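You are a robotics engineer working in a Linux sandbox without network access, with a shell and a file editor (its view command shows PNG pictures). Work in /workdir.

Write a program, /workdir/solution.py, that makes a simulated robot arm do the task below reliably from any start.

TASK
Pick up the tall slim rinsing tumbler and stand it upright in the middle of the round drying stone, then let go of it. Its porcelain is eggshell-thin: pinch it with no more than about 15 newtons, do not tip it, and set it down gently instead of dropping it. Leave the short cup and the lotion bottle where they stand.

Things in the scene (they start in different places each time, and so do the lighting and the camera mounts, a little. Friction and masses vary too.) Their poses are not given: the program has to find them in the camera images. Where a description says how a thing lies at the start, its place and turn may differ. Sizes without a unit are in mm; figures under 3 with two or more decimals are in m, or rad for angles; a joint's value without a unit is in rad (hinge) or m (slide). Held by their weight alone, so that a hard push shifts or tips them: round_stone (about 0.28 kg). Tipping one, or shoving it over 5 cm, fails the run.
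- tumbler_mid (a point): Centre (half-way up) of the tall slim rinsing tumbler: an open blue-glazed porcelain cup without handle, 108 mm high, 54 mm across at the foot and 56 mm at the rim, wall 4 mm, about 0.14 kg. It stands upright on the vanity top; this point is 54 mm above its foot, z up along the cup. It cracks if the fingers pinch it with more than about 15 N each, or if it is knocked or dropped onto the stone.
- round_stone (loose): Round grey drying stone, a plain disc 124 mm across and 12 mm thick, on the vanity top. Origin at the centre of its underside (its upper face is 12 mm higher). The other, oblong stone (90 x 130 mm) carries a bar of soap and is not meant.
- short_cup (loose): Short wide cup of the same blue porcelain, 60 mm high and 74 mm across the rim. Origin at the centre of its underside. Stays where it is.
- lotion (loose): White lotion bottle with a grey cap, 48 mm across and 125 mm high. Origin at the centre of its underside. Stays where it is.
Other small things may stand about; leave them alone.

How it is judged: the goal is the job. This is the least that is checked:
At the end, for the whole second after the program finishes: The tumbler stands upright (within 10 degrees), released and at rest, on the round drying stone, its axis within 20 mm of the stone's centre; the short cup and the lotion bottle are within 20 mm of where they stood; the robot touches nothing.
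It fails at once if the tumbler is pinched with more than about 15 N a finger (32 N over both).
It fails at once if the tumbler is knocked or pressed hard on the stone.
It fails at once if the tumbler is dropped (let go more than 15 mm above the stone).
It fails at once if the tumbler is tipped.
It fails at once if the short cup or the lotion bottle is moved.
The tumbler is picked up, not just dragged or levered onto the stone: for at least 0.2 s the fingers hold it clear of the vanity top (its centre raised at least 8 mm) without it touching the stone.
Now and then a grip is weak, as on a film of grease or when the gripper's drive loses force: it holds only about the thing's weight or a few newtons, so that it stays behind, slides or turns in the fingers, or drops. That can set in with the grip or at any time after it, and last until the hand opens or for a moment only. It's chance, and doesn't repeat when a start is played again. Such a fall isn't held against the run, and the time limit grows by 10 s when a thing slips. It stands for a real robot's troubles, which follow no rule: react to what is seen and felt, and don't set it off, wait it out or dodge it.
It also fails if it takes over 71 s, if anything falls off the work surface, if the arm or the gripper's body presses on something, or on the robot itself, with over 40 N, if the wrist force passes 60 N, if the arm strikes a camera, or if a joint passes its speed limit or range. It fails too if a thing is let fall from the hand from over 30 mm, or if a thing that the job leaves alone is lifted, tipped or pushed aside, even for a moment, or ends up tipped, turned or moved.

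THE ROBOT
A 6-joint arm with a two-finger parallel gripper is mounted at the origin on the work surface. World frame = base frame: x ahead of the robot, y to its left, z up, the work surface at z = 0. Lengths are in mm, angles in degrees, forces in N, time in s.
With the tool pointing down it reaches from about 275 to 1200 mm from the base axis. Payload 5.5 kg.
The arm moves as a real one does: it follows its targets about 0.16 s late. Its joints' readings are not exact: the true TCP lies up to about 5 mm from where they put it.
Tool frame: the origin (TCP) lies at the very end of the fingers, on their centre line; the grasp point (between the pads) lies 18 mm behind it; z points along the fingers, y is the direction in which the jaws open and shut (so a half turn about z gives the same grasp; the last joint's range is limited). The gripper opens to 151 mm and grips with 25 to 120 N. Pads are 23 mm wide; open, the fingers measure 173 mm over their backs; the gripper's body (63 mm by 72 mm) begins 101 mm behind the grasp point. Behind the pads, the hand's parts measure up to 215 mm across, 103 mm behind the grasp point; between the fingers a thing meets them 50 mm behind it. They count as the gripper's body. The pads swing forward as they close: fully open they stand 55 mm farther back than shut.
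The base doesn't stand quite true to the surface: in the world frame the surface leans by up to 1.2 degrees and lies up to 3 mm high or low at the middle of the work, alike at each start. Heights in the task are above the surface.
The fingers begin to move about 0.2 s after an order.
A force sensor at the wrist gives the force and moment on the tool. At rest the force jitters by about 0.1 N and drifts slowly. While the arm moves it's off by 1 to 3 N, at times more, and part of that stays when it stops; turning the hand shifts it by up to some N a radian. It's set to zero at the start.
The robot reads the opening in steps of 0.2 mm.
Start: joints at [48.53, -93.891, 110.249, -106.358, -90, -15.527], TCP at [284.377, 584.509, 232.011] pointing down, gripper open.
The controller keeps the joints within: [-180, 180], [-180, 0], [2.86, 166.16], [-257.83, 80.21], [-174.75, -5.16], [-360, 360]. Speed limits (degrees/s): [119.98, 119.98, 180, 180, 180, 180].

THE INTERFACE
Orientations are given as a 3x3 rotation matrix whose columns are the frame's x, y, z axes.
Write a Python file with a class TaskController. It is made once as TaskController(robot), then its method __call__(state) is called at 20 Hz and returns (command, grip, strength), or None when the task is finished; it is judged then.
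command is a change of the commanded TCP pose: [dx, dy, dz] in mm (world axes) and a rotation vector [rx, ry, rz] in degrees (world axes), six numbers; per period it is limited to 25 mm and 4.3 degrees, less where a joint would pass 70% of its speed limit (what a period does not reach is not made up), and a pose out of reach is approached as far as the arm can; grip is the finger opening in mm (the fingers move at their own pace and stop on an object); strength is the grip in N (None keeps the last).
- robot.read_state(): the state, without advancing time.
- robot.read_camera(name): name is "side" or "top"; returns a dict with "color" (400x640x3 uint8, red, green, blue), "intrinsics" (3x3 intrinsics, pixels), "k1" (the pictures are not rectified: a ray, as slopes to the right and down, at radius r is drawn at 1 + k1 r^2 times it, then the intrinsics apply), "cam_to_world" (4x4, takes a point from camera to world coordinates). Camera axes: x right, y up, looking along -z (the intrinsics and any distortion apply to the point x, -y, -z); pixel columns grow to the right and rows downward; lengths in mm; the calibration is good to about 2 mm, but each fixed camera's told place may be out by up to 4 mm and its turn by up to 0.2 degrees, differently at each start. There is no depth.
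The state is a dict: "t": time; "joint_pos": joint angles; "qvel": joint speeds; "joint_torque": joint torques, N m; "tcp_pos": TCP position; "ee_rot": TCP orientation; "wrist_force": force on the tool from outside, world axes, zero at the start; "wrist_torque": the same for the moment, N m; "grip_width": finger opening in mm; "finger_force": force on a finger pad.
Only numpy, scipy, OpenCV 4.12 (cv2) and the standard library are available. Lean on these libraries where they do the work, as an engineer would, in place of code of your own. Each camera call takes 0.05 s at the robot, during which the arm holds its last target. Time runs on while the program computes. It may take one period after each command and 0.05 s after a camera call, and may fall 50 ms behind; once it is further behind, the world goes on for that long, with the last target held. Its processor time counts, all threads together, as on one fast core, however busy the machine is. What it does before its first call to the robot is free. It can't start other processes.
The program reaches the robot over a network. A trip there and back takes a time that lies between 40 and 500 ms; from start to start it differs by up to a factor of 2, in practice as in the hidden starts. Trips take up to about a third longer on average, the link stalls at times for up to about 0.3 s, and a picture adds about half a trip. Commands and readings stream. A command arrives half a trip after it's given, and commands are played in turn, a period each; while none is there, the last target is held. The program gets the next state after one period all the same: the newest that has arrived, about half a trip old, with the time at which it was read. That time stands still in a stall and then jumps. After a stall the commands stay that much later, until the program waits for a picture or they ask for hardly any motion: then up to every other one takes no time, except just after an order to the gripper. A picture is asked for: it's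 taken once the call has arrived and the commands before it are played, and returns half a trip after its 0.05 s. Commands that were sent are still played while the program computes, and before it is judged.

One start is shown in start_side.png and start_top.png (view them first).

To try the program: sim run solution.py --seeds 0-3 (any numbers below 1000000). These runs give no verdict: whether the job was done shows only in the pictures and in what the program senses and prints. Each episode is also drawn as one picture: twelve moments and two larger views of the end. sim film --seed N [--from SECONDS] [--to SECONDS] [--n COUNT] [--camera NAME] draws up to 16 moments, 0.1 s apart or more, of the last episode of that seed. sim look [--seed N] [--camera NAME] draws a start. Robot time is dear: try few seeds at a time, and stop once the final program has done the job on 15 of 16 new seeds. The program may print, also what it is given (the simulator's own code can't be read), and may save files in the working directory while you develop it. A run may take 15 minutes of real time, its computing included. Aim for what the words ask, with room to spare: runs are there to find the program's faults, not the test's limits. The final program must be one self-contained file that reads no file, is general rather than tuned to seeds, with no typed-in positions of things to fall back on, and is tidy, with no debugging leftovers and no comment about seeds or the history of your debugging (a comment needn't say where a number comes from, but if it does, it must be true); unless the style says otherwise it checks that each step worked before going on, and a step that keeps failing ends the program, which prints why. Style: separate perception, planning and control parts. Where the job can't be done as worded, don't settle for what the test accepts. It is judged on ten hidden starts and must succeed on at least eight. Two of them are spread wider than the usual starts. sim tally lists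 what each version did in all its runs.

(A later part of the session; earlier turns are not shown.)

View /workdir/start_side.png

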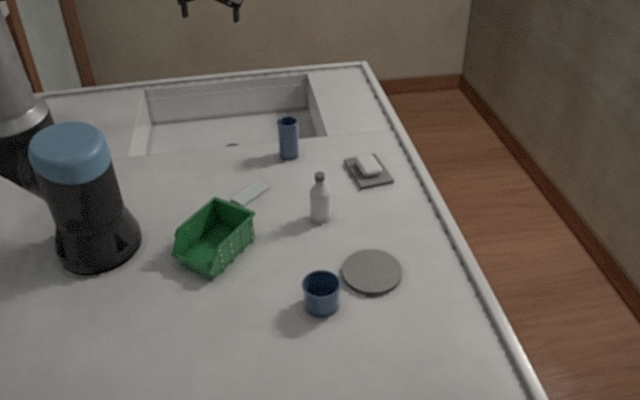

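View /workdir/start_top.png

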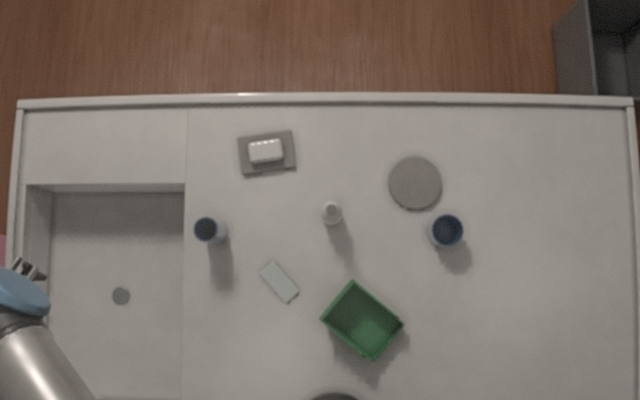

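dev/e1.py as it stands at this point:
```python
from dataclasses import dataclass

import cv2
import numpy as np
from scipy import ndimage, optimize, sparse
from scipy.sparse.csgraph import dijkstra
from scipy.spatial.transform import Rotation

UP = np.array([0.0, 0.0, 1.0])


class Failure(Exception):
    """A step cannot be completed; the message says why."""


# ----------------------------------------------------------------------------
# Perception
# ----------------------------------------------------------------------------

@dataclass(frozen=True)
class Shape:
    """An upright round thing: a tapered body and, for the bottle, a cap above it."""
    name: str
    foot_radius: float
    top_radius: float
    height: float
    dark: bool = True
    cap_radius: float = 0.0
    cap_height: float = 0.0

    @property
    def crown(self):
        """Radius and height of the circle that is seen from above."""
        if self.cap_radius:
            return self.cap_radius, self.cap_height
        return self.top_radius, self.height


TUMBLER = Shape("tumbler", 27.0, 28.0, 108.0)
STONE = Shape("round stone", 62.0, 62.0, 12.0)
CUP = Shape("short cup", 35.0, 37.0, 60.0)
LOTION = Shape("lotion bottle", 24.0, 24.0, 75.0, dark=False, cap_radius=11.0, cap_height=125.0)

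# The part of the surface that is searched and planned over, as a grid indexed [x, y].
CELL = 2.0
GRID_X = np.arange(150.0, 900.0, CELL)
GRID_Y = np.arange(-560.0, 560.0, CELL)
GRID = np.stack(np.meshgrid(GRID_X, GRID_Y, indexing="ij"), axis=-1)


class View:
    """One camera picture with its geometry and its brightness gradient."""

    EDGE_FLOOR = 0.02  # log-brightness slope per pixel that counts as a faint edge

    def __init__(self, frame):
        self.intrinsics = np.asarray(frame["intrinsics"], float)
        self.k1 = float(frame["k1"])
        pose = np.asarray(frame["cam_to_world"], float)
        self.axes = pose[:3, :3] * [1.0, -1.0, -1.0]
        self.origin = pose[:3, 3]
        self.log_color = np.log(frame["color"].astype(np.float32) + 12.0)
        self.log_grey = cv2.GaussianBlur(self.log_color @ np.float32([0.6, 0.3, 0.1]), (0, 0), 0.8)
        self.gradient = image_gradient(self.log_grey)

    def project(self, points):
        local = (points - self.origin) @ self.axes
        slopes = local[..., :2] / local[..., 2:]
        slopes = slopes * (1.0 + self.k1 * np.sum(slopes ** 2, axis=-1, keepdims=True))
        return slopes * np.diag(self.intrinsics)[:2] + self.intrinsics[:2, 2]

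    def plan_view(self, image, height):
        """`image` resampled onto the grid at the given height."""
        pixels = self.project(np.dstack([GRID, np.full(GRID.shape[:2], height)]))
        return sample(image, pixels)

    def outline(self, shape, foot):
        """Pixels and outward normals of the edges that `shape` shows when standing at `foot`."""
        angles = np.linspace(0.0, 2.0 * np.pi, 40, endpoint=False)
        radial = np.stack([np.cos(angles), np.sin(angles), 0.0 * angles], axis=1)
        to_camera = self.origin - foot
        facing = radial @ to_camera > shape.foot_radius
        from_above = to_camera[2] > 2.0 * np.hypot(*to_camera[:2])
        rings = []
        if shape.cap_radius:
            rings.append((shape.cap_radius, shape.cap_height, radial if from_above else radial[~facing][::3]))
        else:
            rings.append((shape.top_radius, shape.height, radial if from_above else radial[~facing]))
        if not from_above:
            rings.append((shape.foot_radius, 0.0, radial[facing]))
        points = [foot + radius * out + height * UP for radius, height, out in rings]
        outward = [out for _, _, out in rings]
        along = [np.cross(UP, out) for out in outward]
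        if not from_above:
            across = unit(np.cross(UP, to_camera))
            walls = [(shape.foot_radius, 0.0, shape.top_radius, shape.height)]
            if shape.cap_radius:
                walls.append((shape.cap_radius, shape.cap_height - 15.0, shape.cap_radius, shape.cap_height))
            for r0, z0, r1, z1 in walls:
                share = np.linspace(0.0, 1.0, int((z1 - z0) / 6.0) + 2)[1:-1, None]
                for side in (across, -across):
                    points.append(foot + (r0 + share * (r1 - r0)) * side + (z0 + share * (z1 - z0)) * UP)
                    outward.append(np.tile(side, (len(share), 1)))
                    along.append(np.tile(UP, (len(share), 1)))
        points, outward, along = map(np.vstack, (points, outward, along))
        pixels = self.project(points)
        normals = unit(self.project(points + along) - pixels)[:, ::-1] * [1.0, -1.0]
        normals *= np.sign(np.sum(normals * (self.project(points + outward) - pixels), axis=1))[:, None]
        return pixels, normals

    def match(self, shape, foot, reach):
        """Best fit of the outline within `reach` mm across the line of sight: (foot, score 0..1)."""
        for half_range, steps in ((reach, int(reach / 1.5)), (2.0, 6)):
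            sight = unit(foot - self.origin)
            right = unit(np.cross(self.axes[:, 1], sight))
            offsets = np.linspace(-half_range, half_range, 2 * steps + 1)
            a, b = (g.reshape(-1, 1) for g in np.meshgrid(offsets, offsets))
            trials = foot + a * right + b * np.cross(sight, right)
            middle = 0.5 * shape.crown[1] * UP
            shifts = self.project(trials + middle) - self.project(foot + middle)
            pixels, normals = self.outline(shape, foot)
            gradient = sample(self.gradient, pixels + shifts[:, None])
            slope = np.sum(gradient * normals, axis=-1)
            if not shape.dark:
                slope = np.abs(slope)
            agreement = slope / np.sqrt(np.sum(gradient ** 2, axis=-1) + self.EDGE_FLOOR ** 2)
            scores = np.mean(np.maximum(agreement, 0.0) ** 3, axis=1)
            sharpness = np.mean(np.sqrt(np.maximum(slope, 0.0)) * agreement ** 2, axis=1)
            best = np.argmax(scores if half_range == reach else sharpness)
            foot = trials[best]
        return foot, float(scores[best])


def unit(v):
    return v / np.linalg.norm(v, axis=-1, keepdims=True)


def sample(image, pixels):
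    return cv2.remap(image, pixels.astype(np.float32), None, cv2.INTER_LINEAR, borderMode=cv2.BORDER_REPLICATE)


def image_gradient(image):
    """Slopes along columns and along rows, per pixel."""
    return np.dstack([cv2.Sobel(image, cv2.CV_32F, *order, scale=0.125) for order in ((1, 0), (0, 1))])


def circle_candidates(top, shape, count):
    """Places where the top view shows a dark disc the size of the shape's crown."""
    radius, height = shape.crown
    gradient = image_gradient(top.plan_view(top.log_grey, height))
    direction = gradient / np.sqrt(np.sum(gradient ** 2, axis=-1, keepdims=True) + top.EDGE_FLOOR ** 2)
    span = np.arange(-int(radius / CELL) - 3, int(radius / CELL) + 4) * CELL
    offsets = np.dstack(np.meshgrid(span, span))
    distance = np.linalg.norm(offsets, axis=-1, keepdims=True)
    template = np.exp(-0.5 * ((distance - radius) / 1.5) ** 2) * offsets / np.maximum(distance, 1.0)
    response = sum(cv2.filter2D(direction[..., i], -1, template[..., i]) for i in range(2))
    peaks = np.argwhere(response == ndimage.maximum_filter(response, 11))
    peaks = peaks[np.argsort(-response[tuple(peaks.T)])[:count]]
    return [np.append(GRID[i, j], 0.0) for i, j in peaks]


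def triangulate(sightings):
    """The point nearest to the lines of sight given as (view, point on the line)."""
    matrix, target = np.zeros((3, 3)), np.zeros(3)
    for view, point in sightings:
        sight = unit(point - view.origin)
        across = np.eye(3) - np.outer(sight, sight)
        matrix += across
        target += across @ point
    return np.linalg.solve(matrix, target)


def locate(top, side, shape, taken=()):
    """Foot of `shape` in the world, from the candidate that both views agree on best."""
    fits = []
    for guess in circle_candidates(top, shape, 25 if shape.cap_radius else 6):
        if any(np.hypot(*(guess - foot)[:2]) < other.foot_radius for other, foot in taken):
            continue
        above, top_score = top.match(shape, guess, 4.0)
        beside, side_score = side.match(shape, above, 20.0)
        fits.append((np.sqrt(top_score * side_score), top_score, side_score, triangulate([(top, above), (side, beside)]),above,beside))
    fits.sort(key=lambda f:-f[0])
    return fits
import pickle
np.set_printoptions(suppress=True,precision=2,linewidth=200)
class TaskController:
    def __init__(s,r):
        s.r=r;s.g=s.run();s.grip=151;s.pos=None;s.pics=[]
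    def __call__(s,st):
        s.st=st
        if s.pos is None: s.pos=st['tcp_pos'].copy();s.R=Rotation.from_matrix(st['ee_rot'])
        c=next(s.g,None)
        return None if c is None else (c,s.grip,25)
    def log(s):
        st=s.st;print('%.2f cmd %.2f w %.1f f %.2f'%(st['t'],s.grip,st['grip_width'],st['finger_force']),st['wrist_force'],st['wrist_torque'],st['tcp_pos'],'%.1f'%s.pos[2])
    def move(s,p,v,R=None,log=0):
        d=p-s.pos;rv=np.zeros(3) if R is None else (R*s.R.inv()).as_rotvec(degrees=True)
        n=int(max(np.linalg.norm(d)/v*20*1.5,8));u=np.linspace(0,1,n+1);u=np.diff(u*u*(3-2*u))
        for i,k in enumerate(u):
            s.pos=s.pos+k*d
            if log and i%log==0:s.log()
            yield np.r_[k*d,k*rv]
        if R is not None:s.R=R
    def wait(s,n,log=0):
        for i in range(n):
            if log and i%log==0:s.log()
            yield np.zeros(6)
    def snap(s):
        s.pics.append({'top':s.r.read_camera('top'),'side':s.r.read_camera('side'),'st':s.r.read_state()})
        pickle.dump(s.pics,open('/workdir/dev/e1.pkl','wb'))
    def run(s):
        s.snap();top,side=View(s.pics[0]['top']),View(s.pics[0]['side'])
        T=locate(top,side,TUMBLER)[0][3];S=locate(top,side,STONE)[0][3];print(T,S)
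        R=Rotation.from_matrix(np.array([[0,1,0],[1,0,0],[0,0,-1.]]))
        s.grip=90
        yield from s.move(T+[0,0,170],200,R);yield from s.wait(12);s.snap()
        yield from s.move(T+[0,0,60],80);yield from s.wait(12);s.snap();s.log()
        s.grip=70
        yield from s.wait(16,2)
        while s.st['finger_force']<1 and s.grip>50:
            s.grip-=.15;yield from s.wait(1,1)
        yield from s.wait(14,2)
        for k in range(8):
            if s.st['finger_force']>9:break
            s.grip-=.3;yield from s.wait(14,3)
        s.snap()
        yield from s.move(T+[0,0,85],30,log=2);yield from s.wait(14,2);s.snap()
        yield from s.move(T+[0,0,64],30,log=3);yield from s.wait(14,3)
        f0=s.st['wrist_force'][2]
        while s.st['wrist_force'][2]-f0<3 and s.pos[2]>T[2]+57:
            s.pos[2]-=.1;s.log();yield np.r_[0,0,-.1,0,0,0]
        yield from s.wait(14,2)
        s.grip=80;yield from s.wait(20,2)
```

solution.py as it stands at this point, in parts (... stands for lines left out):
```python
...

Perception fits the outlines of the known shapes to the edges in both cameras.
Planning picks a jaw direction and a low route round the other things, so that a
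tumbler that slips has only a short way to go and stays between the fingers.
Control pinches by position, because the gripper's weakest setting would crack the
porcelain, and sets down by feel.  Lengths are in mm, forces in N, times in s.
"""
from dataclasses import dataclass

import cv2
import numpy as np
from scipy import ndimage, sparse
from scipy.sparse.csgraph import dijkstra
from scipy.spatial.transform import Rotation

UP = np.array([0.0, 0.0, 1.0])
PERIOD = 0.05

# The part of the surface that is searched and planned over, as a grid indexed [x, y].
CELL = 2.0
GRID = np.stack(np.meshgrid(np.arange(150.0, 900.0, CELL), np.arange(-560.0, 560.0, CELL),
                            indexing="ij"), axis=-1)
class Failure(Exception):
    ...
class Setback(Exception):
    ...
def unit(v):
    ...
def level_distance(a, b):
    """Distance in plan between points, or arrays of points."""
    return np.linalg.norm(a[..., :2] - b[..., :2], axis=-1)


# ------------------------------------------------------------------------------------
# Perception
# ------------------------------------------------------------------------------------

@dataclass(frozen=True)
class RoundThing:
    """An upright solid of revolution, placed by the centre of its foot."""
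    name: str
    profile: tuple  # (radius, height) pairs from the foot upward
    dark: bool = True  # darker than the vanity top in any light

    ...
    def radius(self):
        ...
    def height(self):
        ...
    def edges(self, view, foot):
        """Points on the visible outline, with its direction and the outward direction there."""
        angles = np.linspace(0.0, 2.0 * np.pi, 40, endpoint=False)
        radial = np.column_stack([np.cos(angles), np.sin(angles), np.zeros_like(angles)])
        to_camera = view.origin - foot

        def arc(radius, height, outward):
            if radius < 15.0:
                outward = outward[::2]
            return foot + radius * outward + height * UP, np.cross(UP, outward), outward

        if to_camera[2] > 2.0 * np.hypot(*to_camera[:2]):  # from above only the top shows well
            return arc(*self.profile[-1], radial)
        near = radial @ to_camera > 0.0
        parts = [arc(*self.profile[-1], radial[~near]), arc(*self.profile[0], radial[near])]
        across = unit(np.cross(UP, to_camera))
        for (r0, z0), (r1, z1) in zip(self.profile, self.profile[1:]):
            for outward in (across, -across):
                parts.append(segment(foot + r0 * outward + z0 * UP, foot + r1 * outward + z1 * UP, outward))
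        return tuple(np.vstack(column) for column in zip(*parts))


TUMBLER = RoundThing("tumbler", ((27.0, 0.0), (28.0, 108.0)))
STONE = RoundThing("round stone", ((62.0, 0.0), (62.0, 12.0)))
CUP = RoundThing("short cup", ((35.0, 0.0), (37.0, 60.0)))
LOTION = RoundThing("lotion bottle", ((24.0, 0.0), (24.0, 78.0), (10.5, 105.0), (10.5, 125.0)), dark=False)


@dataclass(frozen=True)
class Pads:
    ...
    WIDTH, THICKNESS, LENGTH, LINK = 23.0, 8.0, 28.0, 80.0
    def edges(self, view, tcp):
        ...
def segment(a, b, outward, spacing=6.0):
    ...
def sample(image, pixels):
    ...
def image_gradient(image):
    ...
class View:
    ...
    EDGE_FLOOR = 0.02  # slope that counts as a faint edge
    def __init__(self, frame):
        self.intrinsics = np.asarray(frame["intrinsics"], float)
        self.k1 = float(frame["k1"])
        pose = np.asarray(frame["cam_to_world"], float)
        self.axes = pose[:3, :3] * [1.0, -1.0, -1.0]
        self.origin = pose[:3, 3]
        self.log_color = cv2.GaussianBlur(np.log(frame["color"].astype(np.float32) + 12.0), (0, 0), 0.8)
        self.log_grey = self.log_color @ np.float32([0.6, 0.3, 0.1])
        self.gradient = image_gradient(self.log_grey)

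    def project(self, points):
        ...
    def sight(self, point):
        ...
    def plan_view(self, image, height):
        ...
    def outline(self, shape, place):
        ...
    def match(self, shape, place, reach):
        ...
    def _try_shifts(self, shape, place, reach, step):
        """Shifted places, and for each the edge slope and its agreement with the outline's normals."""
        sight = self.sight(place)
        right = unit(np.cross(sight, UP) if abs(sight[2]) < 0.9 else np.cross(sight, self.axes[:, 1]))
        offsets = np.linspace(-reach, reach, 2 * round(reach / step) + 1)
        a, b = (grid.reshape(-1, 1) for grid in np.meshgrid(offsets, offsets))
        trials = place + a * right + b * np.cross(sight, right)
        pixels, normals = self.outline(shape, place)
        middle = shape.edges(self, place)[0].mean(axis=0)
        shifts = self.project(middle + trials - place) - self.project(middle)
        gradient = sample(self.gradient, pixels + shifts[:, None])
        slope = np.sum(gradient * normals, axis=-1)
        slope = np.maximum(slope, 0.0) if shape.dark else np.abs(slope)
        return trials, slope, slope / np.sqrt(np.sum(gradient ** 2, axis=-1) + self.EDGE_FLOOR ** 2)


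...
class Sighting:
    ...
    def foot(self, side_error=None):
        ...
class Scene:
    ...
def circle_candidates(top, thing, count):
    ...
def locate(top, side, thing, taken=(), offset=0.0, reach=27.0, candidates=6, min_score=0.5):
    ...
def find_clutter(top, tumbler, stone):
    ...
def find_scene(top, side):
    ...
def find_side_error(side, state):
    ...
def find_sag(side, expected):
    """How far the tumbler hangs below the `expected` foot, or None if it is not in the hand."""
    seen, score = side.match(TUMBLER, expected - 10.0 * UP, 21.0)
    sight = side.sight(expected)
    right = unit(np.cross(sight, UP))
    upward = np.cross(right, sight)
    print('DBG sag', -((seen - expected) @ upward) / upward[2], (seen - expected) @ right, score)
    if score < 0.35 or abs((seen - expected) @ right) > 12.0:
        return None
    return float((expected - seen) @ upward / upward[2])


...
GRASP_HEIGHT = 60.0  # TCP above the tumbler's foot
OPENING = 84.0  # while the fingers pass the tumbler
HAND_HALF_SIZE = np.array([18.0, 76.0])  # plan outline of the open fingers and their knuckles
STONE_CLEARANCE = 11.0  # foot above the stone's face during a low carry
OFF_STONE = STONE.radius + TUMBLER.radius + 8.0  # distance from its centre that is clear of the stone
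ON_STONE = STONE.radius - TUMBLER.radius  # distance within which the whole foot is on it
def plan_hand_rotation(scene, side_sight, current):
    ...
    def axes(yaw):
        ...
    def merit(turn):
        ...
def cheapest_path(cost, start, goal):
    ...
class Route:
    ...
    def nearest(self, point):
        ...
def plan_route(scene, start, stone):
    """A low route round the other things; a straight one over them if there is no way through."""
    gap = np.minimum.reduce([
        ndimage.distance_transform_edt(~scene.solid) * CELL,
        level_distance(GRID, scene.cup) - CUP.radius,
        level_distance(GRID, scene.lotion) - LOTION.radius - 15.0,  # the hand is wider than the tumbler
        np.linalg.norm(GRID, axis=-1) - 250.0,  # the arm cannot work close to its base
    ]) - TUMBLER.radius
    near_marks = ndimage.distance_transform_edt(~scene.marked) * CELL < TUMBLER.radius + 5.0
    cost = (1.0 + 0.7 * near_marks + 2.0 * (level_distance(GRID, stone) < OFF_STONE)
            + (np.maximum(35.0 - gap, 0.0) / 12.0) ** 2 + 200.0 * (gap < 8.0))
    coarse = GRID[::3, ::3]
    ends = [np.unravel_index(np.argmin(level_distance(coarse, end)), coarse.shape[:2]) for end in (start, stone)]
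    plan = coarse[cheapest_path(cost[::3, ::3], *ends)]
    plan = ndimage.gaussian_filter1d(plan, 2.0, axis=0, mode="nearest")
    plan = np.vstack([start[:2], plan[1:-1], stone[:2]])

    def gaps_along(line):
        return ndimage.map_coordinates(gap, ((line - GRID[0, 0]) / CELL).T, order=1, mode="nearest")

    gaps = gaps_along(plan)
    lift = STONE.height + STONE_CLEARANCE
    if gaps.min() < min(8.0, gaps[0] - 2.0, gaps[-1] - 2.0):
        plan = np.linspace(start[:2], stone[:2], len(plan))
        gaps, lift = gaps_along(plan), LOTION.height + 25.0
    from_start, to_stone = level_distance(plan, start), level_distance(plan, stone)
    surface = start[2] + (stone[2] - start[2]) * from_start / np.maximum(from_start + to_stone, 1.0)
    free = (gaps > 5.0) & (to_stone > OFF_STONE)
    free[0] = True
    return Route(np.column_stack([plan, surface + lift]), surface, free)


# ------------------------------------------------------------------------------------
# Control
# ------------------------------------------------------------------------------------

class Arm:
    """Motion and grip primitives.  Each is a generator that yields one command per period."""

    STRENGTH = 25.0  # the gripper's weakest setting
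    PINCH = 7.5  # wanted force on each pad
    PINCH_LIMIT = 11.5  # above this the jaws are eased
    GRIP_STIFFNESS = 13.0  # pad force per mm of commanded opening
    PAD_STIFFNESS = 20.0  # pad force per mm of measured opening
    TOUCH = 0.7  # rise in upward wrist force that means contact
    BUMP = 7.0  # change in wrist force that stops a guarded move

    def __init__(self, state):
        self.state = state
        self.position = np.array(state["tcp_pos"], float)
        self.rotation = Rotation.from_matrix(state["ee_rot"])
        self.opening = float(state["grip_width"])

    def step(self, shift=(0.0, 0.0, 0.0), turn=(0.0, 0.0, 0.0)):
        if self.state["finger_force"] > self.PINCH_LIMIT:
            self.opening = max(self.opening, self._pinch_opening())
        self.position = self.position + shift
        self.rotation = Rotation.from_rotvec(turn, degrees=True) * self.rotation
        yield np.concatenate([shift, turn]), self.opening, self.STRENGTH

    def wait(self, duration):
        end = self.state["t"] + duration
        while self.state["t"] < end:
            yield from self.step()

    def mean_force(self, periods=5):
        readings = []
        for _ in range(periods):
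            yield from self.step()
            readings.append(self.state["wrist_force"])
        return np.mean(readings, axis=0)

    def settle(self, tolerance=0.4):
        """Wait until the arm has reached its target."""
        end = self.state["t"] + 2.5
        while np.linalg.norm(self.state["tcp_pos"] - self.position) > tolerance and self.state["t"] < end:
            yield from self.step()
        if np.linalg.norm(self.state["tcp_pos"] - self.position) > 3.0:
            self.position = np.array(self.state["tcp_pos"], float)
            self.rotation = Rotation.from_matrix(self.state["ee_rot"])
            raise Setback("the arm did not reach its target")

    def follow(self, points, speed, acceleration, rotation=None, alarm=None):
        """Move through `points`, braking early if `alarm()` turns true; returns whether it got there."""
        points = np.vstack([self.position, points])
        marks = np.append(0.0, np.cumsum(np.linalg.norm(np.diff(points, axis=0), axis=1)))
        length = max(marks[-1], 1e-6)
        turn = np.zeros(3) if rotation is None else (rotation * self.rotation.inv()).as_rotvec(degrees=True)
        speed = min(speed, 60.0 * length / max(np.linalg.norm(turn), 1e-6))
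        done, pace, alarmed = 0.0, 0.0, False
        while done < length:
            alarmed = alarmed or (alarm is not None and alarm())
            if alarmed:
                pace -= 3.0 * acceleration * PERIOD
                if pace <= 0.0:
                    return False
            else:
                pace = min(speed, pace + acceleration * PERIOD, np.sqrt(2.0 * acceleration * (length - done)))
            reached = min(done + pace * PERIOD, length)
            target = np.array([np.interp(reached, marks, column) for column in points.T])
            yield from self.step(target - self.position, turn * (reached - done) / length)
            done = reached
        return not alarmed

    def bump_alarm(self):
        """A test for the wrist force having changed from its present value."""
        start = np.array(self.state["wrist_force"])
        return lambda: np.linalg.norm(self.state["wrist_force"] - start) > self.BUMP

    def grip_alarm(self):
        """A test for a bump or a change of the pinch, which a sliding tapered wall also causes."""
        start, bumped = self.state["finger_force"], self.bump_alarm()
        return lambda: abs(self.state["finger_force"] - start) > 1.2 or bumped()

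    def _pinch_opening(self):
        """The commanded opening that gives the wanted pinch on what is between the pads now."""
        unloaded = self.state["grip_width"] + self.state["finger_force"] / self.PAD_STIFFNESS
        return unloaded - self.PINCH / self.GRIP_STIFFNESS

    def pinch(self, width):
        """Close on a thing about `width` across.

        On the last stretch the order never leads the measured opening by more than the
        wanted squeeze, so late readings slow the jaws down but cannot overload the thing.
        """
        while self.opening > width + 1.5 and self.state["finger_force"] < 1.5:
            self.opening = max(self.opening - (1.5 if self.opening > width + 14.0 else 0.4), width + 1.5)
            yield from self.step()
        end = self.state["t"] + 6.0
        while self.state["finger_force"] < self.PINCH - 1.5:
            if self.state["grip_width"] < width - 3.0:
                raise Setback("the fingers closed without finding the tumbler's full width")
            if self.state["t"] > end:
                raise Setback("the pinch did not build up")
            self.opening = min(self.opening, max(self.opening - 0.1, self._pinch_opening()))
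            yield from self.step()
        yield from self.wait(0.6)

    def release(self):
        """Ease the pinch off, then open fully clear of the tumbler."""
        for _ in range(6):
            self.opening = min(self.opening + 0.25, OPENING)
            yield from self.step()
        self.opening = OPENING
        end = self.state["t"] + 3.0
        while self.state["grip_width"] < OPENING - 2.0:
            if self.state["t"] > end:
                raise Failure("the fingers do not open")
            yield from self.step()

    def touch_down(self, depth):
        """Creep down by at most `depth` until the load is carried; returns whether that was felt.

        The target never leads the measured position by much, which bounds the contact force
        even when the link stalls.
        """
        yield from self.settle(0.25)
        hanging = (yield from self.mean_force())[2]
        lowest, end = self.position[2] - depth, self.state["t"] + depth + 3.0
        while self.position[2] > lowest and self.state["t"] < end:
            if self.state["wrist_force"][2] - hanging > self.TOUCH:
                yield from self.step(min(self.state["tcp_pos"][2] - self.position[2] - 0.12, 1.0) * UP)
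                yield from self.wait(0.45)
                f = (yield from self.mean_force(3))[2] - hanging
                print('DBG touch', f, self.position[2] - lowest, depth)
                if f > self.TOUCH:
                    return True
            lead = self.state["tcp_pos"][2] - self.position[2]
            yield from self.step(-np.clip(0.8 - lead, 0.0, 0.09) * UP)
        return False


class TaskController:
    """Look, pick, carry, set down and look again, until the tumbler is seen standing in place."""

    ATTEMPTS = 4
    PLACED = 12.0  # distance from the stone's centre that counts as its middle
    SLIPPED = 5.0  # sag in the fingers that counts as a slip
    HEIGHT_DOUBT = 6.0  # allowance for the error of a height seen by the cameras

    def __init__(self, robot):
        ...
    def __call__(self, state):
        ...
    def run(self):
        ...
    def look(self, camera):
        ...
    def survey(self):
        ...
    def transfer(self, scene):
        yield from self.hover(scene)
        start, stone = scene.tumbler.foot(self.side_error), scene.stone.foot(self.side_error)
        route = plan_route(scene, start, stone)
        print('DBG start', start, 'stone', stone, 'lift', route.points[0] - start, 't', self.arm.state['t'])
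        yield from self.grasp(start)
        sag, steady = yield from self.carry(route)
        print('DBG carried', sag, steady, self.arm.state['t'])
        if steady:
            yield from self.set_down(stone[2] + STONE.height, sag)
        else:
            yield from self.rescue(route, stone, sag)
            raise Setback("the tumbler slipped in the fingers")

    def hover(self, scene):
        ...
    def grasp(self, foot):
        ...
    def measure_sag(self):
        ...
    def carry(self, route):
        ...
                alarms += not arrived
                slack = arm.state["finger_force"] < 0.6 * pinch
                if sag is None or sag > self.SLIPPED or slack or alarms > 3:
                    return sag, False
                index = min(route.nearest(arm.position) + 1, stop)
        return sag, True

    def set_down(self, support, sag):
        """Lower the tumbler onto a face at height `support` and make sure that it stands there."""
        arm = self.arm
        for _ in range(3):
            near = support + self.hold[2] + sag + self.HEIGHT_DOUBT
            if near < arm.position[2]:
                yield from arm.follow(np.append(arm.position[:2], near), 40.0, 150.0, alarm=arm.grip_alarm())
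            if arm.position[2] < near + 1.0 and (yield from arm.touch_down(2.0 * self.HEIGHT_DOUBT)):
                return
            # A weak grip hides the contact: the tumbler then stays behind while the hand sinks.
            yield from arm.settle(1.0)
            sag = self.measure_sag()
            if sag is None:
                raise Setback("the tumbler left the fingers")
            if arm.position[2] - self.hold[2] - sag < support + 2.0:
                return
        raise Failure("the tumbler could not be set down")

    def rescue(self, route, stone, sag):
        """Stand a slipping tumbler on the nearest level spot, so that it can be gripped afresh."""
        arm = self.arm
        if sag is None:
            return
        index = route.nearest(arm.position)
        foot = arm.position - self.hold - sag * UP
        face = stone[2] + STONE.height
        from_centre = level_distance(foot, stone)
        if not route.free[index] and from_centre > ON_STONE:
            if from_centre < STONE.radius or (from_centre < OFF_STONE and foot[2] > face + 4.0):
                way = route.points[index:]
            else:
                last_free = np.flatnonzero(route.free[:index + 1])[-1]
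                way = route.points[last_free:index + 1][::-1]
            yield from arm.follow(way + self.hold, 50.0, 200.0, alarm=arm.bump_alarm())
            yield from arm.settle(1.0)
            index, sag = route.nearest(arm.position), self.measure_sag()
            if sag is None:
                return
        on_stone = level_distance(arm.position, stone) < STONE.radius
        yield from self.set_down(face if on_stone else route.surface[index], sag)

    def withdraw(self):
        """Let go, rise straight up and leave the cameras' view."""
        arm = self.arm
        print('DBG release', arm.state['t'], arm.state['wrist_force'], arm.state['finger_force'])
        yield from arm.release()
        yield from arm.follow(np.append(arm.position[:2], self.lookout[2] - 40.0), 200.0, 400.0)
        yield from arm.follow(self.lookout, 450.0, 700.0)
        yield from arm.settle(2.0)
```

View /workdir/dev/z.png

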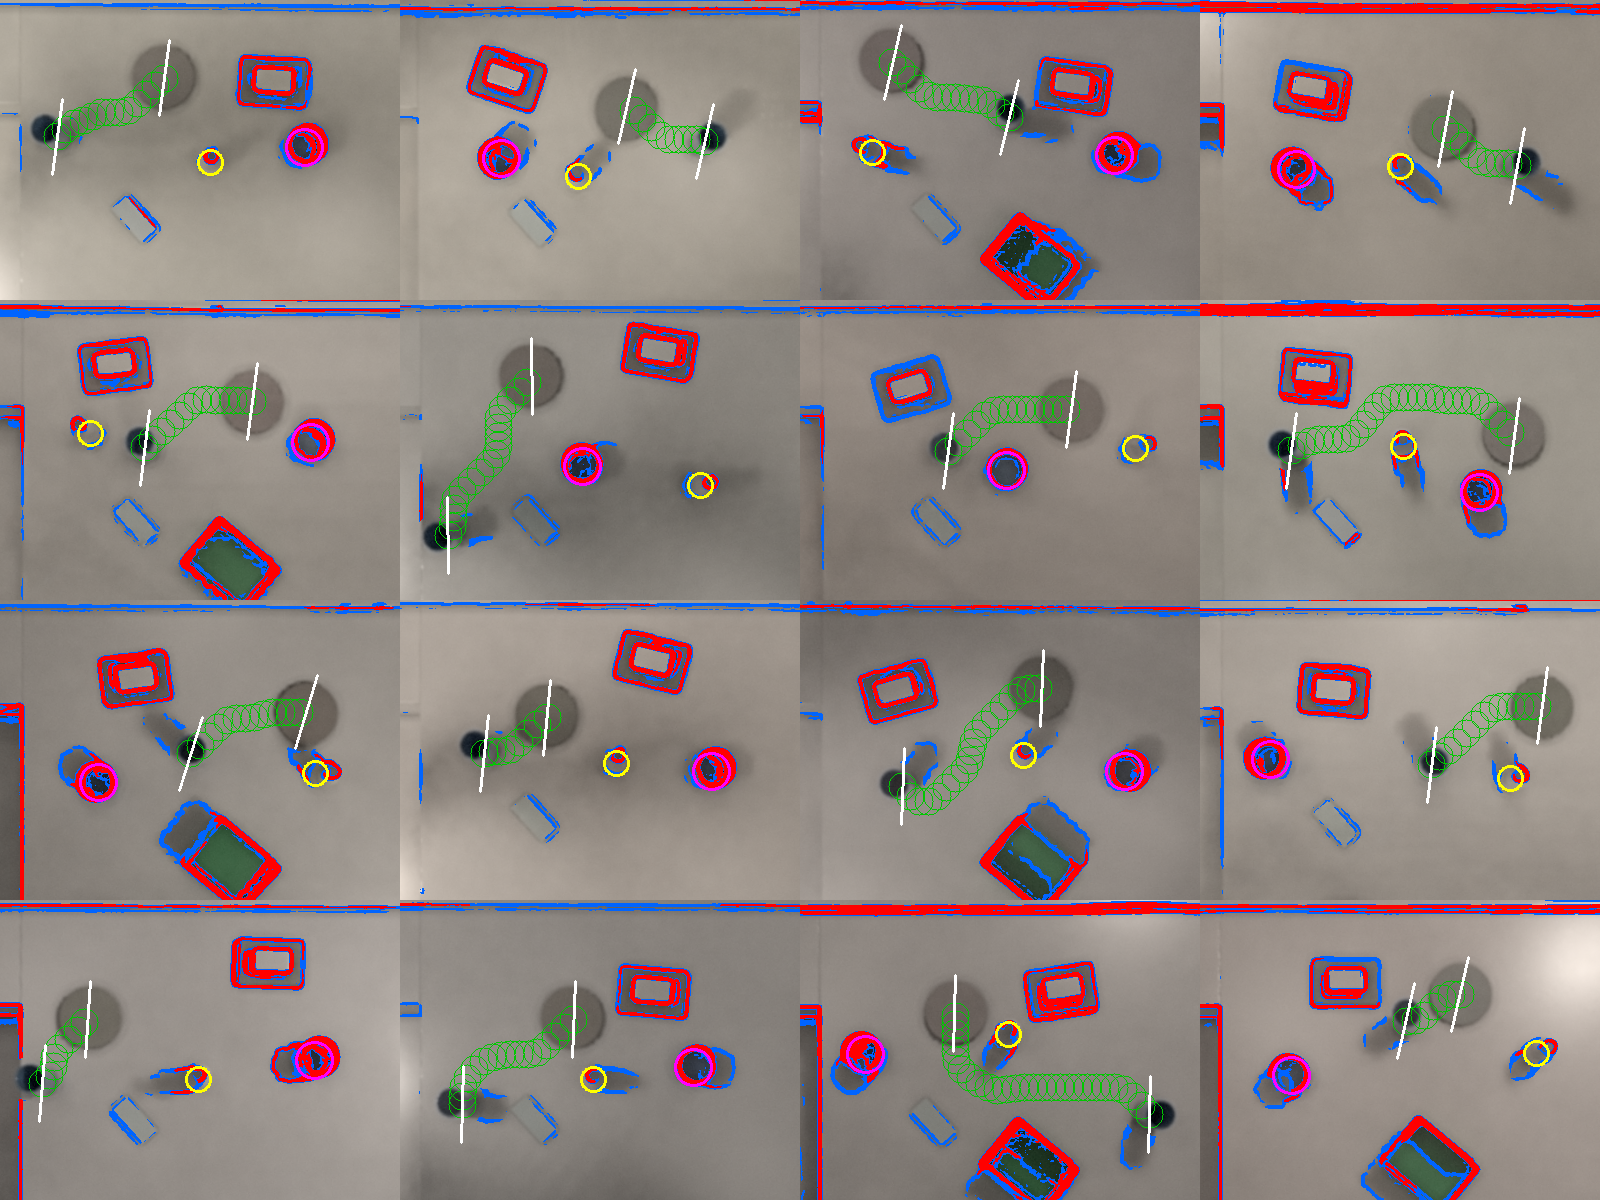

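```bash
cd /workdir; python3 - <<'E'
s=open('solution.py').read()
s=s.replace('''    dark: bool = True  # darker than the vanity top in any light
''','''    dark: bool = True  # whether its walls are darker than the vanity top in any light
    bare_height: float = np.inf  # the walls are hidden above this
''')
s=s.replace('''        if to_camera[2] > 2.0 * np.hypot(*to_camera[:2]):  # from above only the top shows well''','''        if view.overhead:  # from above only the top shows well''')
s=s.replace('''                parts.append(segment(foot + r0 * outward + z0 * UP, foot + r1 * outward + z1 * UP, outward))''','''                parts.append(segment(foot + r0 * outward + z0 * UP,
                                     foot + r1 * outward + min(z1, self.bare_height) * UP, outward))''')
s=s.replace('''STONE = RoundThing(''','''HELD_TUMBLER = replace(TUMBLER, bare_height=55.0)
STONE = RoundThing(''')
s=s.replace("import dataclass","import dataclass, replace")
s=s.replace("side.match(TUMBLER, expected","side.match(HELD_TUMBLER, expected")
s=s.replace('''        self.origin = pose[:3, 3]
''','''        self.origin = pose[:3, 3]
        self.overhead = self.axes[2, 2] < -0.9
''')
s=s.replace("if shape.dark else","if shape.dark or self.overhead else")
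s=s.replace("right = unit(np.cross(sight, UP) if abs(sight[2]) < 0.9 else np.cross(sight, self.axes[:, 1]))","right = unit(np.cross(sight, self.axes[:, 1]))")
s=s.replace("UP = np.array(","np.set_printoptions(suppress=True, precision=2)  # DBG\nUP = np.array(")
open('solution.py','w').write(s)
E
python3 dev/t.py $(seq 0 15) | cut -d'|' -f4; python3 - <<'E'
import pickle;from solution import *
P=pickle.load(open('dev/e1.pkl','rb'))
for d in P[3:]: find_sag(View(d['side']),d['st']['tcp_pos']-60*UP)
E
sim run solution.py --seeds 0-3
```

```text
 lotio 0.82/0.50 z -6.6 
 lotio 0.68/0.49 z-12.9 
 lotio 0.78/0.48 z -9.7 
 lotio 0.68/0.47 z -8.3 
 lotio 0.63/0.51 z -0.9 
 lotio 0.75/0.54 z -8.4 
 lotio 0.67/0.35 z -5.3 
 lotio 0.74/0.43 z -3.1 
 lotio 0.54/0.51 z-25.0 
 lotio 0.73/0.48 z -5.0 
 lotio 0.71/0.42 z  1.5 
 lotio 0.63/0.44 z -5.8 
 lotio 0.67/0.40 z -5.6 
 lotio 0.82/0.56 z -5.8 
 lotio 0.64/0.50 z-10.3 
 lotio 0.60/0.44 z -9.8 
DBG sag 1.0476802498192994 -1.934535365037124 0.8562697129817083
DBG sag 0.41353444402797224 -2.220189247684889 0.7936235355337703
seed 0: ran (32.2 s, 0.94 s of it while the program computed)
  peaks (forces smoothed over 0.04 s; joint_speed as a share of its limit): {'wrist_N': 3.24, 'joint_speed': 0.39}
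  printed:
    DBG pads [-2.12  1.7   2.72] 0.9553149748922357
    DBG start [514.63 285.49  -9.9 ] stone [634.08  69.92  -6.49] lift [ 0.  0. 23.] t 2.95
    DBG sag 0.09013979787347215 -0.7017614229526614 0.7776734576180384
    DBG sag -0.9382077843996812 0.17273294668155978 0.8376054089216415
    DBG sag 2.4344568848107593 1.731437890560533 0.6305455329830069
    DBG carried 2.4344568848107593 True 16.9667
    DBG sag 0.9156494315823399 1.3591293661461634 0.8219844476009106
    DBG release 24.9083 [-0.65  0.24 -1.01] 7.600014614872634
    Done: the tumbler stands 4.3 mm from the stone's centre.
seed 1: ran (33.32 s, 0.9 s of it while the program computed)
  peaks (forces smoothed over 0.04 s; joint_speed as a share of its limit): {'wrist_N': 7.53, 'joint_speed': 0.51}
  printed:
    DBG pads [1.31 0.32 0.66] 0.9546773716347381
    DBG start [ 506.71 -211.1   -16.84] stone [576.39 -55.2  -13.81] lift [ 0.  0. 23.] t 3.9833
    DBG sag 2.4972653809845804 -0.2643446864308696 0.7179755330730875
    DBG sag 1.1817796428961898 -0.80100381717706 0.6205601242854135
    DBG sag 3.2314115954526623 -0.3813738163644019 0.6704088252239396
    DBG carried 3.2314115954526623 True 18.2167
    DBG touch 1.5355994557038668 1.6110434540763308 12.0
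    DBG release 26.1833 [0.77 0.18 0.36] 7.986992108635604
    Done: the tumbler stands 5.5 mm from the stone's centre.
seed 2: ran (32.47 s, 0.94 s of it while the program computed)
  peaks (forces smoothed over 0.04 s; joint_speed as a share of its limit): {'wrist_N': 2.94, 'joint_speed': 0.44}
  printed:
    DBG pads [1.23 3.32 4.88] 0.9614981500117902
    DBG start [552.01 -20.16 -12.55] stone [664.26 214.6   -4.46] lift [ 0.  0. 23.] t 3.425
    DBG sag 1.2703647962946552 0.13125561149307874 0.7561957447019059
    DBG sag -1.1250586343565996 -0.8704941008769672 0.7328369822606129
    DBG sag 1.3991723726963954 -1.2978185748782167 0.6716306182014367
    DBG carried 1.3991723726963954 True 17.9583
    DBG sag 0.21687653226204373 -0.7483317626650651 0.8278639714069648
    DBG release 25.75 [ 0.04 -0.11 -1.16] 8.733700172226468
    Done: the tumbler stands 3.8 mm from the stone's centre.
seed 3: ran (34.39 s, 0.94 s of it while the program computed)
  peaks (forces smoothed over 0.04 s; joint_speed as a share of its limit): {'wrist_N': 3.14, 'joint_speed': 0.56}
  printed:
    DBG pads [1.11 1.03 1.33] 0.9368733719951376
    DBG start [ 455.53 -235.93  -10.45] stone [531.58 -91.82  -3.78] lift [ 0.  0. 23.] t 4.0417
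    DBG sag 1.507380335869095 -0.6119796368072449 0.6674853319737918
    DBG sag 1.06373975149818 -0.5941117597474995 0.5905110109011626
    DBG sag 4.784932495800515 -0.4408394892548027 0.7015929206709067
    DBG carried 4.784932495800515 True 19.4083
    DBG sag 1.984952784172934 -2.016113885744395 0.770424440765511
    DBG release 26.8167 [ 0.1   0.08 -1.77] 8.37750619626604
    Done: the tumbler stands 2.0 mm from the stone's centre.
seed 0 drawn, picture: /workdir/pics/film_21_0.png
seed 1 drawn, picture: /workdir/pics/film_21_1.png
seed 2 drawn, picture: /workdir/pics/film_21_2.png
seed 3 drawn, picture: /workdir/pics/film_21_3.png
4 run
```

```bash
cd /workdir; python3 - <<'E'
s=open('solution.py').read()
a=s.index("    def set_down(");b=s.index("    def rescue(")
s=s[:a]+'''    def set_down(self, support, sag):
        """Lower the tumbler onto a face at about height `support`, until it is felt or seen to stand."""
        arm = self.arm
        for depth in (2.0 * self.HEIGHT_DOUBT, self.HEIGHT_DOUBT, self.HEIGHT_DOUBT):
            near = support + self.hold[2] + sag + self.HEIGHT_DOUBT
            if near < arm.position[2]:
                yield from arm.follow(np.append(arm.position[:2], near), 40.0, 150.0, alarm=arm.grip_alarm())
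            if arm.position[2] < near + 1.0 and (yield from arm.touch_down(depth)):
                print('DBG touch error', arm.position[2] - self.hold[2] - support, 'tcp', arm.position)
                return
            # A weak grip hides the contact: the tumbler then stays behind while the hand sinks.
            yield from arm.settle(1.0)
            before, sag = sag, self.measure_sag()
            if sag is None:
                raise Setback("the tumbler left the fingers")
            if sag > before + 3.5 and arm.position[2] - self.hold[2] - sag < support + 2.0:
                return
        raise Failure("the tumbler could not be set down")

'''+s[b:]
s=s.replace("yield from self.set_down(stone[2] + STONE.height, sag)","yield from self.set_down(stone[2] + STONE.height, 0.0)")
open('solution.py','w').write(s)
E
cat > dev/wrap.py <<'E'

import pickle as _p, time as _t
_Base=TaskController
class _R:
    def __init__(s,r): s.r=r;s.pics=[]
    def read_state(s): return s.r.read_state()
    def read_camera(s,n):
        f=s.r.read_camera(n);s.pics.append((n,f,s.r.read_state()));return f
class TaskController(_Base):
    def __init__(s,r):
        s._r=_R(r);super().__init__(s._r);s._log=[]
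    def __call__(s,st):
        c=super().__call__(st)
        s._log.append([st['t'],*st['tcp_pos'],*s.arm.position,s.arm.opening,st['grip_width'],st['finger_force'],*st['wrist_force'],*st['wrist_torque']])
        if c is None:
            L=np.array(s._log);print('peak pad %.1f'%L[:,9].max())
            _p.dump((L,s._r.pics),open('/workdir/dev/last.pkl','wb'))
        return c
E
cat > dev/run.sh <<'E'
cd /workdir; cat solution.py dev/wrap.py > dev/w.py
for s in "$@"; do rm -f dev/last.pkl; sim run dev/w.py --seeds $s | grep -v -e drawn -e '^1 run' -e printed: | sed -E 's/([0-9]\.[0-9]{2})[0-9]+/\1/g; s/\(forces.*limit\)//'; mv dev/last.pkl dev/r$s.pkl; done
E
bash dev/run.sh 2 4 5 7 8 14
```

```text
seed 2: ran (32.77 s, 0.98 s of it while the program computed)
  peaks : {'wrist_N': 5.0, 'joint_speed': 0.44}
    DBG pads [1.23 3.32 4.88] 0.96
    DBG start [552.01 -20.16 -12.55] stone [664.26 214.6   -4.46] lift [ 0.  0. 23.] t 3.46
    DBG sag 0.87 0.12 0.76
    DBG sag -1.12 -0.87 0.73
    DBG sag 1.03 -1.31 0.66
    DBG carried 1.03 True 17.93
    DBG touch 2.03 0.97 12.0
    DBG touch error -5.02 tcp [664.26 214.6   62.52]
    DBG release 26.13 [-0.15 -0.31  0.7 ] 8.83
    Done: the tumbler stands 3.5 mm from the stone's centre.
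    peak pad 8.9
seed 4: ran (32.17 s, 0.94 s of it while the program computed)
  peaks : {'wrist_N': 5.16, 'joint_speed': 0.44}
    DBG pads [-3.98  1.79  2.08] 0.95
    DBG start [496.98 109.95  -8.06] stone [ 591.53 -106.54   -7.96] lift [ 0.  0. 23.] t 3.31
    DBG sag 1.02 -0.21 0.72
    DBG sag 0.28 0.16 0.73
    DBG sag 2.84 2.62 0.66
    DBG carried 2.84 True 19.08
    DBG touch 1.23 5.15 12.0
    DBG touch error -0.84 tcp [ 591.53 -106.54   63.19]
    DBG release 25.06 [ 0.52 -0.06 -0.52] 8.23
    Done: the tumbler stands 4.8 mm from the stone's centre.
    peak pad 8.4
seed 5: ran (36.87 s, 0.94 s of it while the program computed)
  peaks : {'wrist_N': 6.04, 'joint_speed': 0.43}
    DBG pads [-3.46  2.48  4.75] 0.95
    DBG start [319.89 304.74 -12.83] stone [641.96 135.22  -4.  ] lift [ 0.  0. 23.] t 2.93
    DBG sag -0.57 -0.77 0.75
    DBG sag -3.04 0.25 0.82
    DBG sag 0.37 3.10 0.57
    DBG carried 0.37 True 19.57
    DBG sag -1.39 -1.72 0.73
    DBG touch 2.92 4.03 6.0
    DBG touch error -8.02 tcp [641.96 135.22  59.97]
    DBG release 30.24 [-0.6  -0.09  1.7 ] 8.40
    Done: the tumbler stands 6.1 mm from the stone's centre.
    peak pad 8.4
seed 7: stopped at 71.00 s: out of time (71.0 s, 2.02 s of it while the program computed)
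  peaks : {'wrist_N': 2.14, 'joint_speed': 0.4}
    DBG pads [-5.8   2.57  3.21] 0.92
    DBG start [491.78 216.74  -7.61] stone [ 524.1  -231.04   -7.8 ] lift [ 0.  0. 23.] t 3.28
    Attempt 1: the fingers closed without finding the tumbler's full width.
    DBG release 13.02 [-0.53  0.17  0.94] 0.62
    DBG pads [-5.8   2.58  3.2 ] 0.91
    DBG start [492.08 216.83  -7.99] stone [ 524.1  -231.04   -7.8 ] lift [ 0.  0. 23.] t 20.62
    Attempt 2: the fingers closed without finding the tumbler's full width.
    DBG release 30.07 [-0.57  0.12  0.71] 0.84
    DBG pads [-5.47  2.67  3.45] 0.92
    DBG start [492.38 216.84  -7.95] stone [ 523.79 -231.07   -8.13] lift [ 0.  0. 23.] t 37.37
    Attempt 3: the pinch did not build up.
    DBG release 47.85 [-0.58  0.04  0.49] 0.19
    DBG pads [-5.47  2.68  3.45] 0.91
    DBG start [492.78 216.91  -8.37] stone [ 523.79 -231.07   -8.13] lift [ 0.  0. 23.] t 55.49
    Attempt 4: the fingers closed without finding the tumbler's full width.
    DBG release 66.05 [-0.63  0.01  0.66] 0.43
seed 8: ran (27.77 s, 0.94 s of it while the program computed)
  peaks : {'wrist_N': 5.08, 'joint_speed': 0.48}
    DBG pads [-0.78 -0.93 -1.46] 0.84
    DBG start [480.82  17.01  -7.37] stone [ 565.02 -213.34  -10.66] lift [ 0.  0. 23.] t 3.46
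    DBG sag 3.34 0.16 0.57
    DBG sag 0.88 -0.21 0.61
    DBG sag 1.39 2.35 0.60
    DBG carried 1.39 True 16.91
    DBG touch 2.25 8.29 12.0
    DBG touch error 2.29 tcp [ 565.02 -213.34   63.63]
    DBG release 20.89 [0.25 0.12 1.11] 8.42
    Done: the tumbler stands 4.8 mm from the stone's centre.
    peak pad 8.5
seed 14: ran (33.04 s, 0.95 s of it while the program computed)
  peaks : {'wrist_N': 4.99, 'joint_speed': 0.68}
    DBG pads [-0.19  0.67  0.65] 0.95
    DBG start [ 360.57 -300.43  -13.53] stone [564.83  89.61 -11.64] lift [ 0.  0. 23.] t 3.96
    DBG sag 0.60 -2.11 0.60
    DBG sag 3.02 -3.04 0.78
    DBG sag 1.09 -5.48 0.55
    DBG carried 1.09 True 22.60
    DBG touch 3.59 8.67 12.0
    DBG touch error 2.67 tcp [564.83  89.61  63.04]
    DBG release 26.46 [-0.7  -0.02  1.87] 9.12
    Done: the tumbler stands 4.0 mm from the stone's centre.
    peak pad 9.2
mv: cannot stat 'dev/last.pkl': No such file or directory
```

```bash
cd /workdir; sim film --seed 7 --from 6 --to 14 --n 4 --camera side; sed -i "s/        if c is None:/        if c is None or len(s._log)%200==0:/; s/;print('peak pad %.1f'%L\[:,9\].max())/;c is None and print('peak pad %.1f'%L[:,9].max())/" dev/wrap.py
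cat solution.py dev/wrap.py | sed 's/ATTEMPTS = 4/ATTEMPTS = 1/; s/^        yield from arm.release()/        self.look("side");self.look("top");yield from arm.release()/' > dev/w.py; sim run dev/w.py --seeds 7; cp dev/last.pkl dev/r7.pkl
cat > dev/l.py <<'E'
import pickle,sys,numpy as np
np.set_printoptions(suppress=True,precision=2,linewidth=200,threshold=99999)
L,P=pickle.load(open(f'dev/r{sys.argv[1]}.pkl','rb'));a,b,k=map(float,sys.argv[2:5])
print(L[(L[:,0]>a)&(L[:,0]<b)][::int(k)][:,[0,1,2,3,6,7,8,9,10,11,12,13,14,15]])
E
python3 dev/l.py 7 6 14 3
python3 - <<'E'
import pickle;from solution import *
L,P=pickle.load(open('dev/r7.pkl','rb'));o=[]
for n,f,st in P[2:5]:
    c=View(f).project(st['tcp_pos']);x,y=c.astype(int)-[40,50]
    o.append(cv2.resize(f['color'][y:y+100,x:x+80,::-1],None,fx=6,fy=6,interpolation=cv2.INTER_CUBIC))
cv2.imwrite('dev/z.png',np.hstack(o))
E
```

View /workdir/dev/z.png

```text
picture: /workdir/pics/part_0_7.png
seed 7: ran (20.58 s, 0.99 s of it while the program computed)
  peaks (forces smoothed over 0.04 s; joint_speed as a share of its limit): {'wrist_N': 1.71, 'joint_speed': 0.4}
  printed:
    DBG pads [-5.8   2.57  3.21] 0.926839735012548
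    DBG start [491.78 216.74  -7.61] stone [ 524.1  -231.04   -7.8 ] lift [ 0.  0. 23.] t 3.2333
    Attempt 1: the fingers closed without finding the tumbler's full width.
    DBG release 13.025 [-0.5   0.14  1.09] 0.8901795849669725
    Stopped: the tumbler is not on the stone's middle after 1 attempts.
    peak pad 7.0
seed 7 drawn, picture: /workdir/pics/film_28_7.png
1 run
[[  6.01 491.74 216.73  52.41  52.39  78.    83.96   0.    -0.04   0.18   0.19  -0.01   0.01  -0.01]
 [  6.16 491.73 216.72  52.37  52.39  73.5   83.96   0.    -0.08   0.16   0.22  -0.02   0.01   0.01]
 [  6.31 491.77 216.74  52.38  52.39  70.1   82.76   0.    -0.13   0.19   0.1   -0.01   0.02   0.  ]
 [  6.47 491.75 216.72  52.38  52.39  68.9   78.15   0.    -0.12   0.15   0.16  -0.02   0.     0.01]
 [  6.6  491.78 216.7   52.41  52.39  67.7   74.04   0.    -0.07   0.17   0.21  -0.01  -0.01  -0.  ]
 [  6.73 491.74 216.73  52.36  52.39  66.5   70.62   0.    -0.09   0.18   0.22  -0.01   0.01   0.  ]
 [  6.91 491.78 216.72  52.41  52.39  65.3   68.91   0.    -0.11   0.27   0.21  -0.01   0.    -0.01]
 [  7.01 491.8  216.72  52.41  52.39  64.1   68.23   0.    -0.06   0.17   0.12  -0.03   0.01  -0.01]
 [  7.22 491.8  216.73  52.42  52.39  62.9   66.52   0.    -0.05   0.24   0.28  -0.01  -0.     0.01]
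 [  7.36 491.75 216.73  52.37  52.39  61.7   65.32   0.    -0.05   0.2    0.15  -0.01   0.    -0.01]
 [  7.49 491.76 216.71  52.39  52.39  60.5   64.3    0.     0.05   0.24   0.22  -0.01   0.    -0.01]
 [  7.65 491.78 216.72  52.42  52.39  59.3   63.1    0.    -0.04   0.23   0.14  -0.01   0.     0.  ]
 [  7.81 491.77 216.73  52.41  52.39  59.    61.9    0.    -0.04   0.18   0.15  -0.01  -0.     0.  ]
 [  7.94 491.77 216.73  52.39  52.39  59.    60.88   0.    -0.02   0.21   0.26   0.01   0.     0.  ]
 [  8.11 491.77 216.72  52.39  52.39  58.93  59.51   0.    -0.05   0.2    0.19   0.     0.01  -0.  ]
 [  8.24 491.76 216.72  52.4   52.39  58.63  59.     0.    -0.12   0.12   0.16   0.    -0.     0.  ]
 [  8.4  491.79 216.74  52.44  52.39  58.42  59.     0.    -0.06   0.19   0.24  -0.01  -0.    -0.  ]
 [  8.56 491.77 216.72  52.39  52.39  58.42  59.     0.     0.     0.18   0.24  -0.     0.     0.  ]
 [  8.71 491.75 216.71  52.38  52.39  58.15  58.65   0.    -0.06   0.21   0.18  -0.01   0.01   0.01]
 [  8.86 491.74 216.74  52.38  52.39  57.91  58.48   0.    -0.06   0.14   0.24  -0.02   0.    -0.  ]
 [  9.02 491.76 216.71  52.38  52.39  57.91  58.48   0.    -0.12   0.27   0.25   0.     0.02  -0.  ]
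 [  9.16 491.81 216.78  52.43  52.39  57.63  58.14   0.    -0.07   0.19   0.16  -0.01  -0.01   0.  ]
 [  9.31 491.74 216.71  52.39  52.39  57.39  57.97   0.    -0.09   0.14   0.17  -0.01   0.01   0.01]
 [  9.42 491.72 216.76  52.37  52.39  57.39  57.97   0.    -0.14   0.18   0.14   0.     0.     0.02]
 [  9.61 491.76 216.7   52.38  52.39  57.19  57.63   0.    -0.04   0.23   0.21  -0.01   0.    -0.01]
 [  9.77 491.76 216.7   52.4   52.39  56.89  57.46   0.    -0.12   0.21   0.26  -0.     0.01   0.01]
 [  9.88 491.75 216.72  52.4   52.39  56.88  57.46   0.    -0.05   0.18   0.22  -0.    -0.    -0.01]
 [ 10.07 491.77 216.73  52.39  52.39  56.71  57.29   0.    -0.09   0.17   0.24  -0.     0.01  -0.  ]
 [ 10.19 491.79 216.72  52.42  52.39  56.44  56.94   0.    -0.09   0.2    0.33  -0.01   0.01   0.01]
 [ 10.36 491.74 216.74  52.38  52.39  56.37  56.94   0.    -0.11   0.24   0.28   0.     0.01  -0.  ]
 [ 10.5  491.76 216.72  52.39  52.39  56.2   56.77   0.    -0.09   0.18   0.21   0.    -0.01   0.  ]
 [ 10.64 491.74 216.73  52.4   52.39  56.02  56.6    0.    -0.06   0.18   0.17  -0.     0.01   0.  ]
 [ 10.8  491.76 216.73  52.42  52.39  55.85  56.43   0.    -0.16   0.18   0.13   0.     0.    -0.  ]
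 [ 10.96 491.77 216.72  52.37  52.39  55.68  56.26   0.    -0.11   0.22   0.24  -0.     0.    -0.  ]
 [ 11.11 491.77 216.72  52.39  52.39  55.51  56.09   0.    -0.06   0.09   0.13   0.     0.01   0.  ]
 [ 11.27 491.75 216.76  52.39  52.39  55.34  55.92   0.    -0.08   0.18   0.2   -0.01   0.01   0.02]
 [ 11.37 491.76 216.73  52.38  52.39  55.17  55.75   0.    -0.11   0.18   0.19  -0.    -0.    -0.01]
 [ 11.37 491.76 216.73  52.38  52.39  55.17  55.75   0.    -0.11   0.18   0.19  -0.    -0.    -0.01]
 [ 11.7  491.73 216.73  52.37  52.39  54.97  55.4    0.17  -0.35   0.17   0.56  -0.02   0.14   0.01]
 [ 11.85 491.73 216.74  52.38  52.39  54.84  55.4    0.17  -0.39   0.04   0.53  -0.01   0.14  -0.  ]
 [ 12.01 491.73 216.71  52.37  52.39  54.74  55.23   0.17  -0.36   0.13   0.49  -0.01   0.14   0.  ]
 [ 12.17 491.74 216.73  52.38  52.39  54.66  55.23   0.17  -0.32   0.13   0.54  -0.02   0.13   0.01]
 [ 12.31 491.76 216.73  52.4   52.39  54.56  55.06   0.17  -0.31   0.18   0.47  -0.     0.13  -0.01]
 [ 12.43 491.72 216.74  52.39  52.39  54.32  54.89   0.15  -0.43   0.07   0.47  -0.02   0.12  -0.  ]
 [ 12.62 491.71 216.76  52.38  52.39  54.32  54.89   0.16  -0.37   0.1    0.46  -0.02   0.11   0.  ]
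 [ 12.75 491.72 216.73  52.37  52.39  54.15  54.72   0.17  -0.39   0.15   0.48  -0.02   0.13  -0.  ]
 [ 12.92 491.76 216.75  52.41  52.39  54.15  54.72   0.17  -0.37   0.15   0.5   -0.02   0.13  -0.01]
 [ 13.03 491.73 216.71  52.37  52.39  54.24  54.38   0.89  -0.5    0.14   1.09  -0.04   0.16   0.01]]
```

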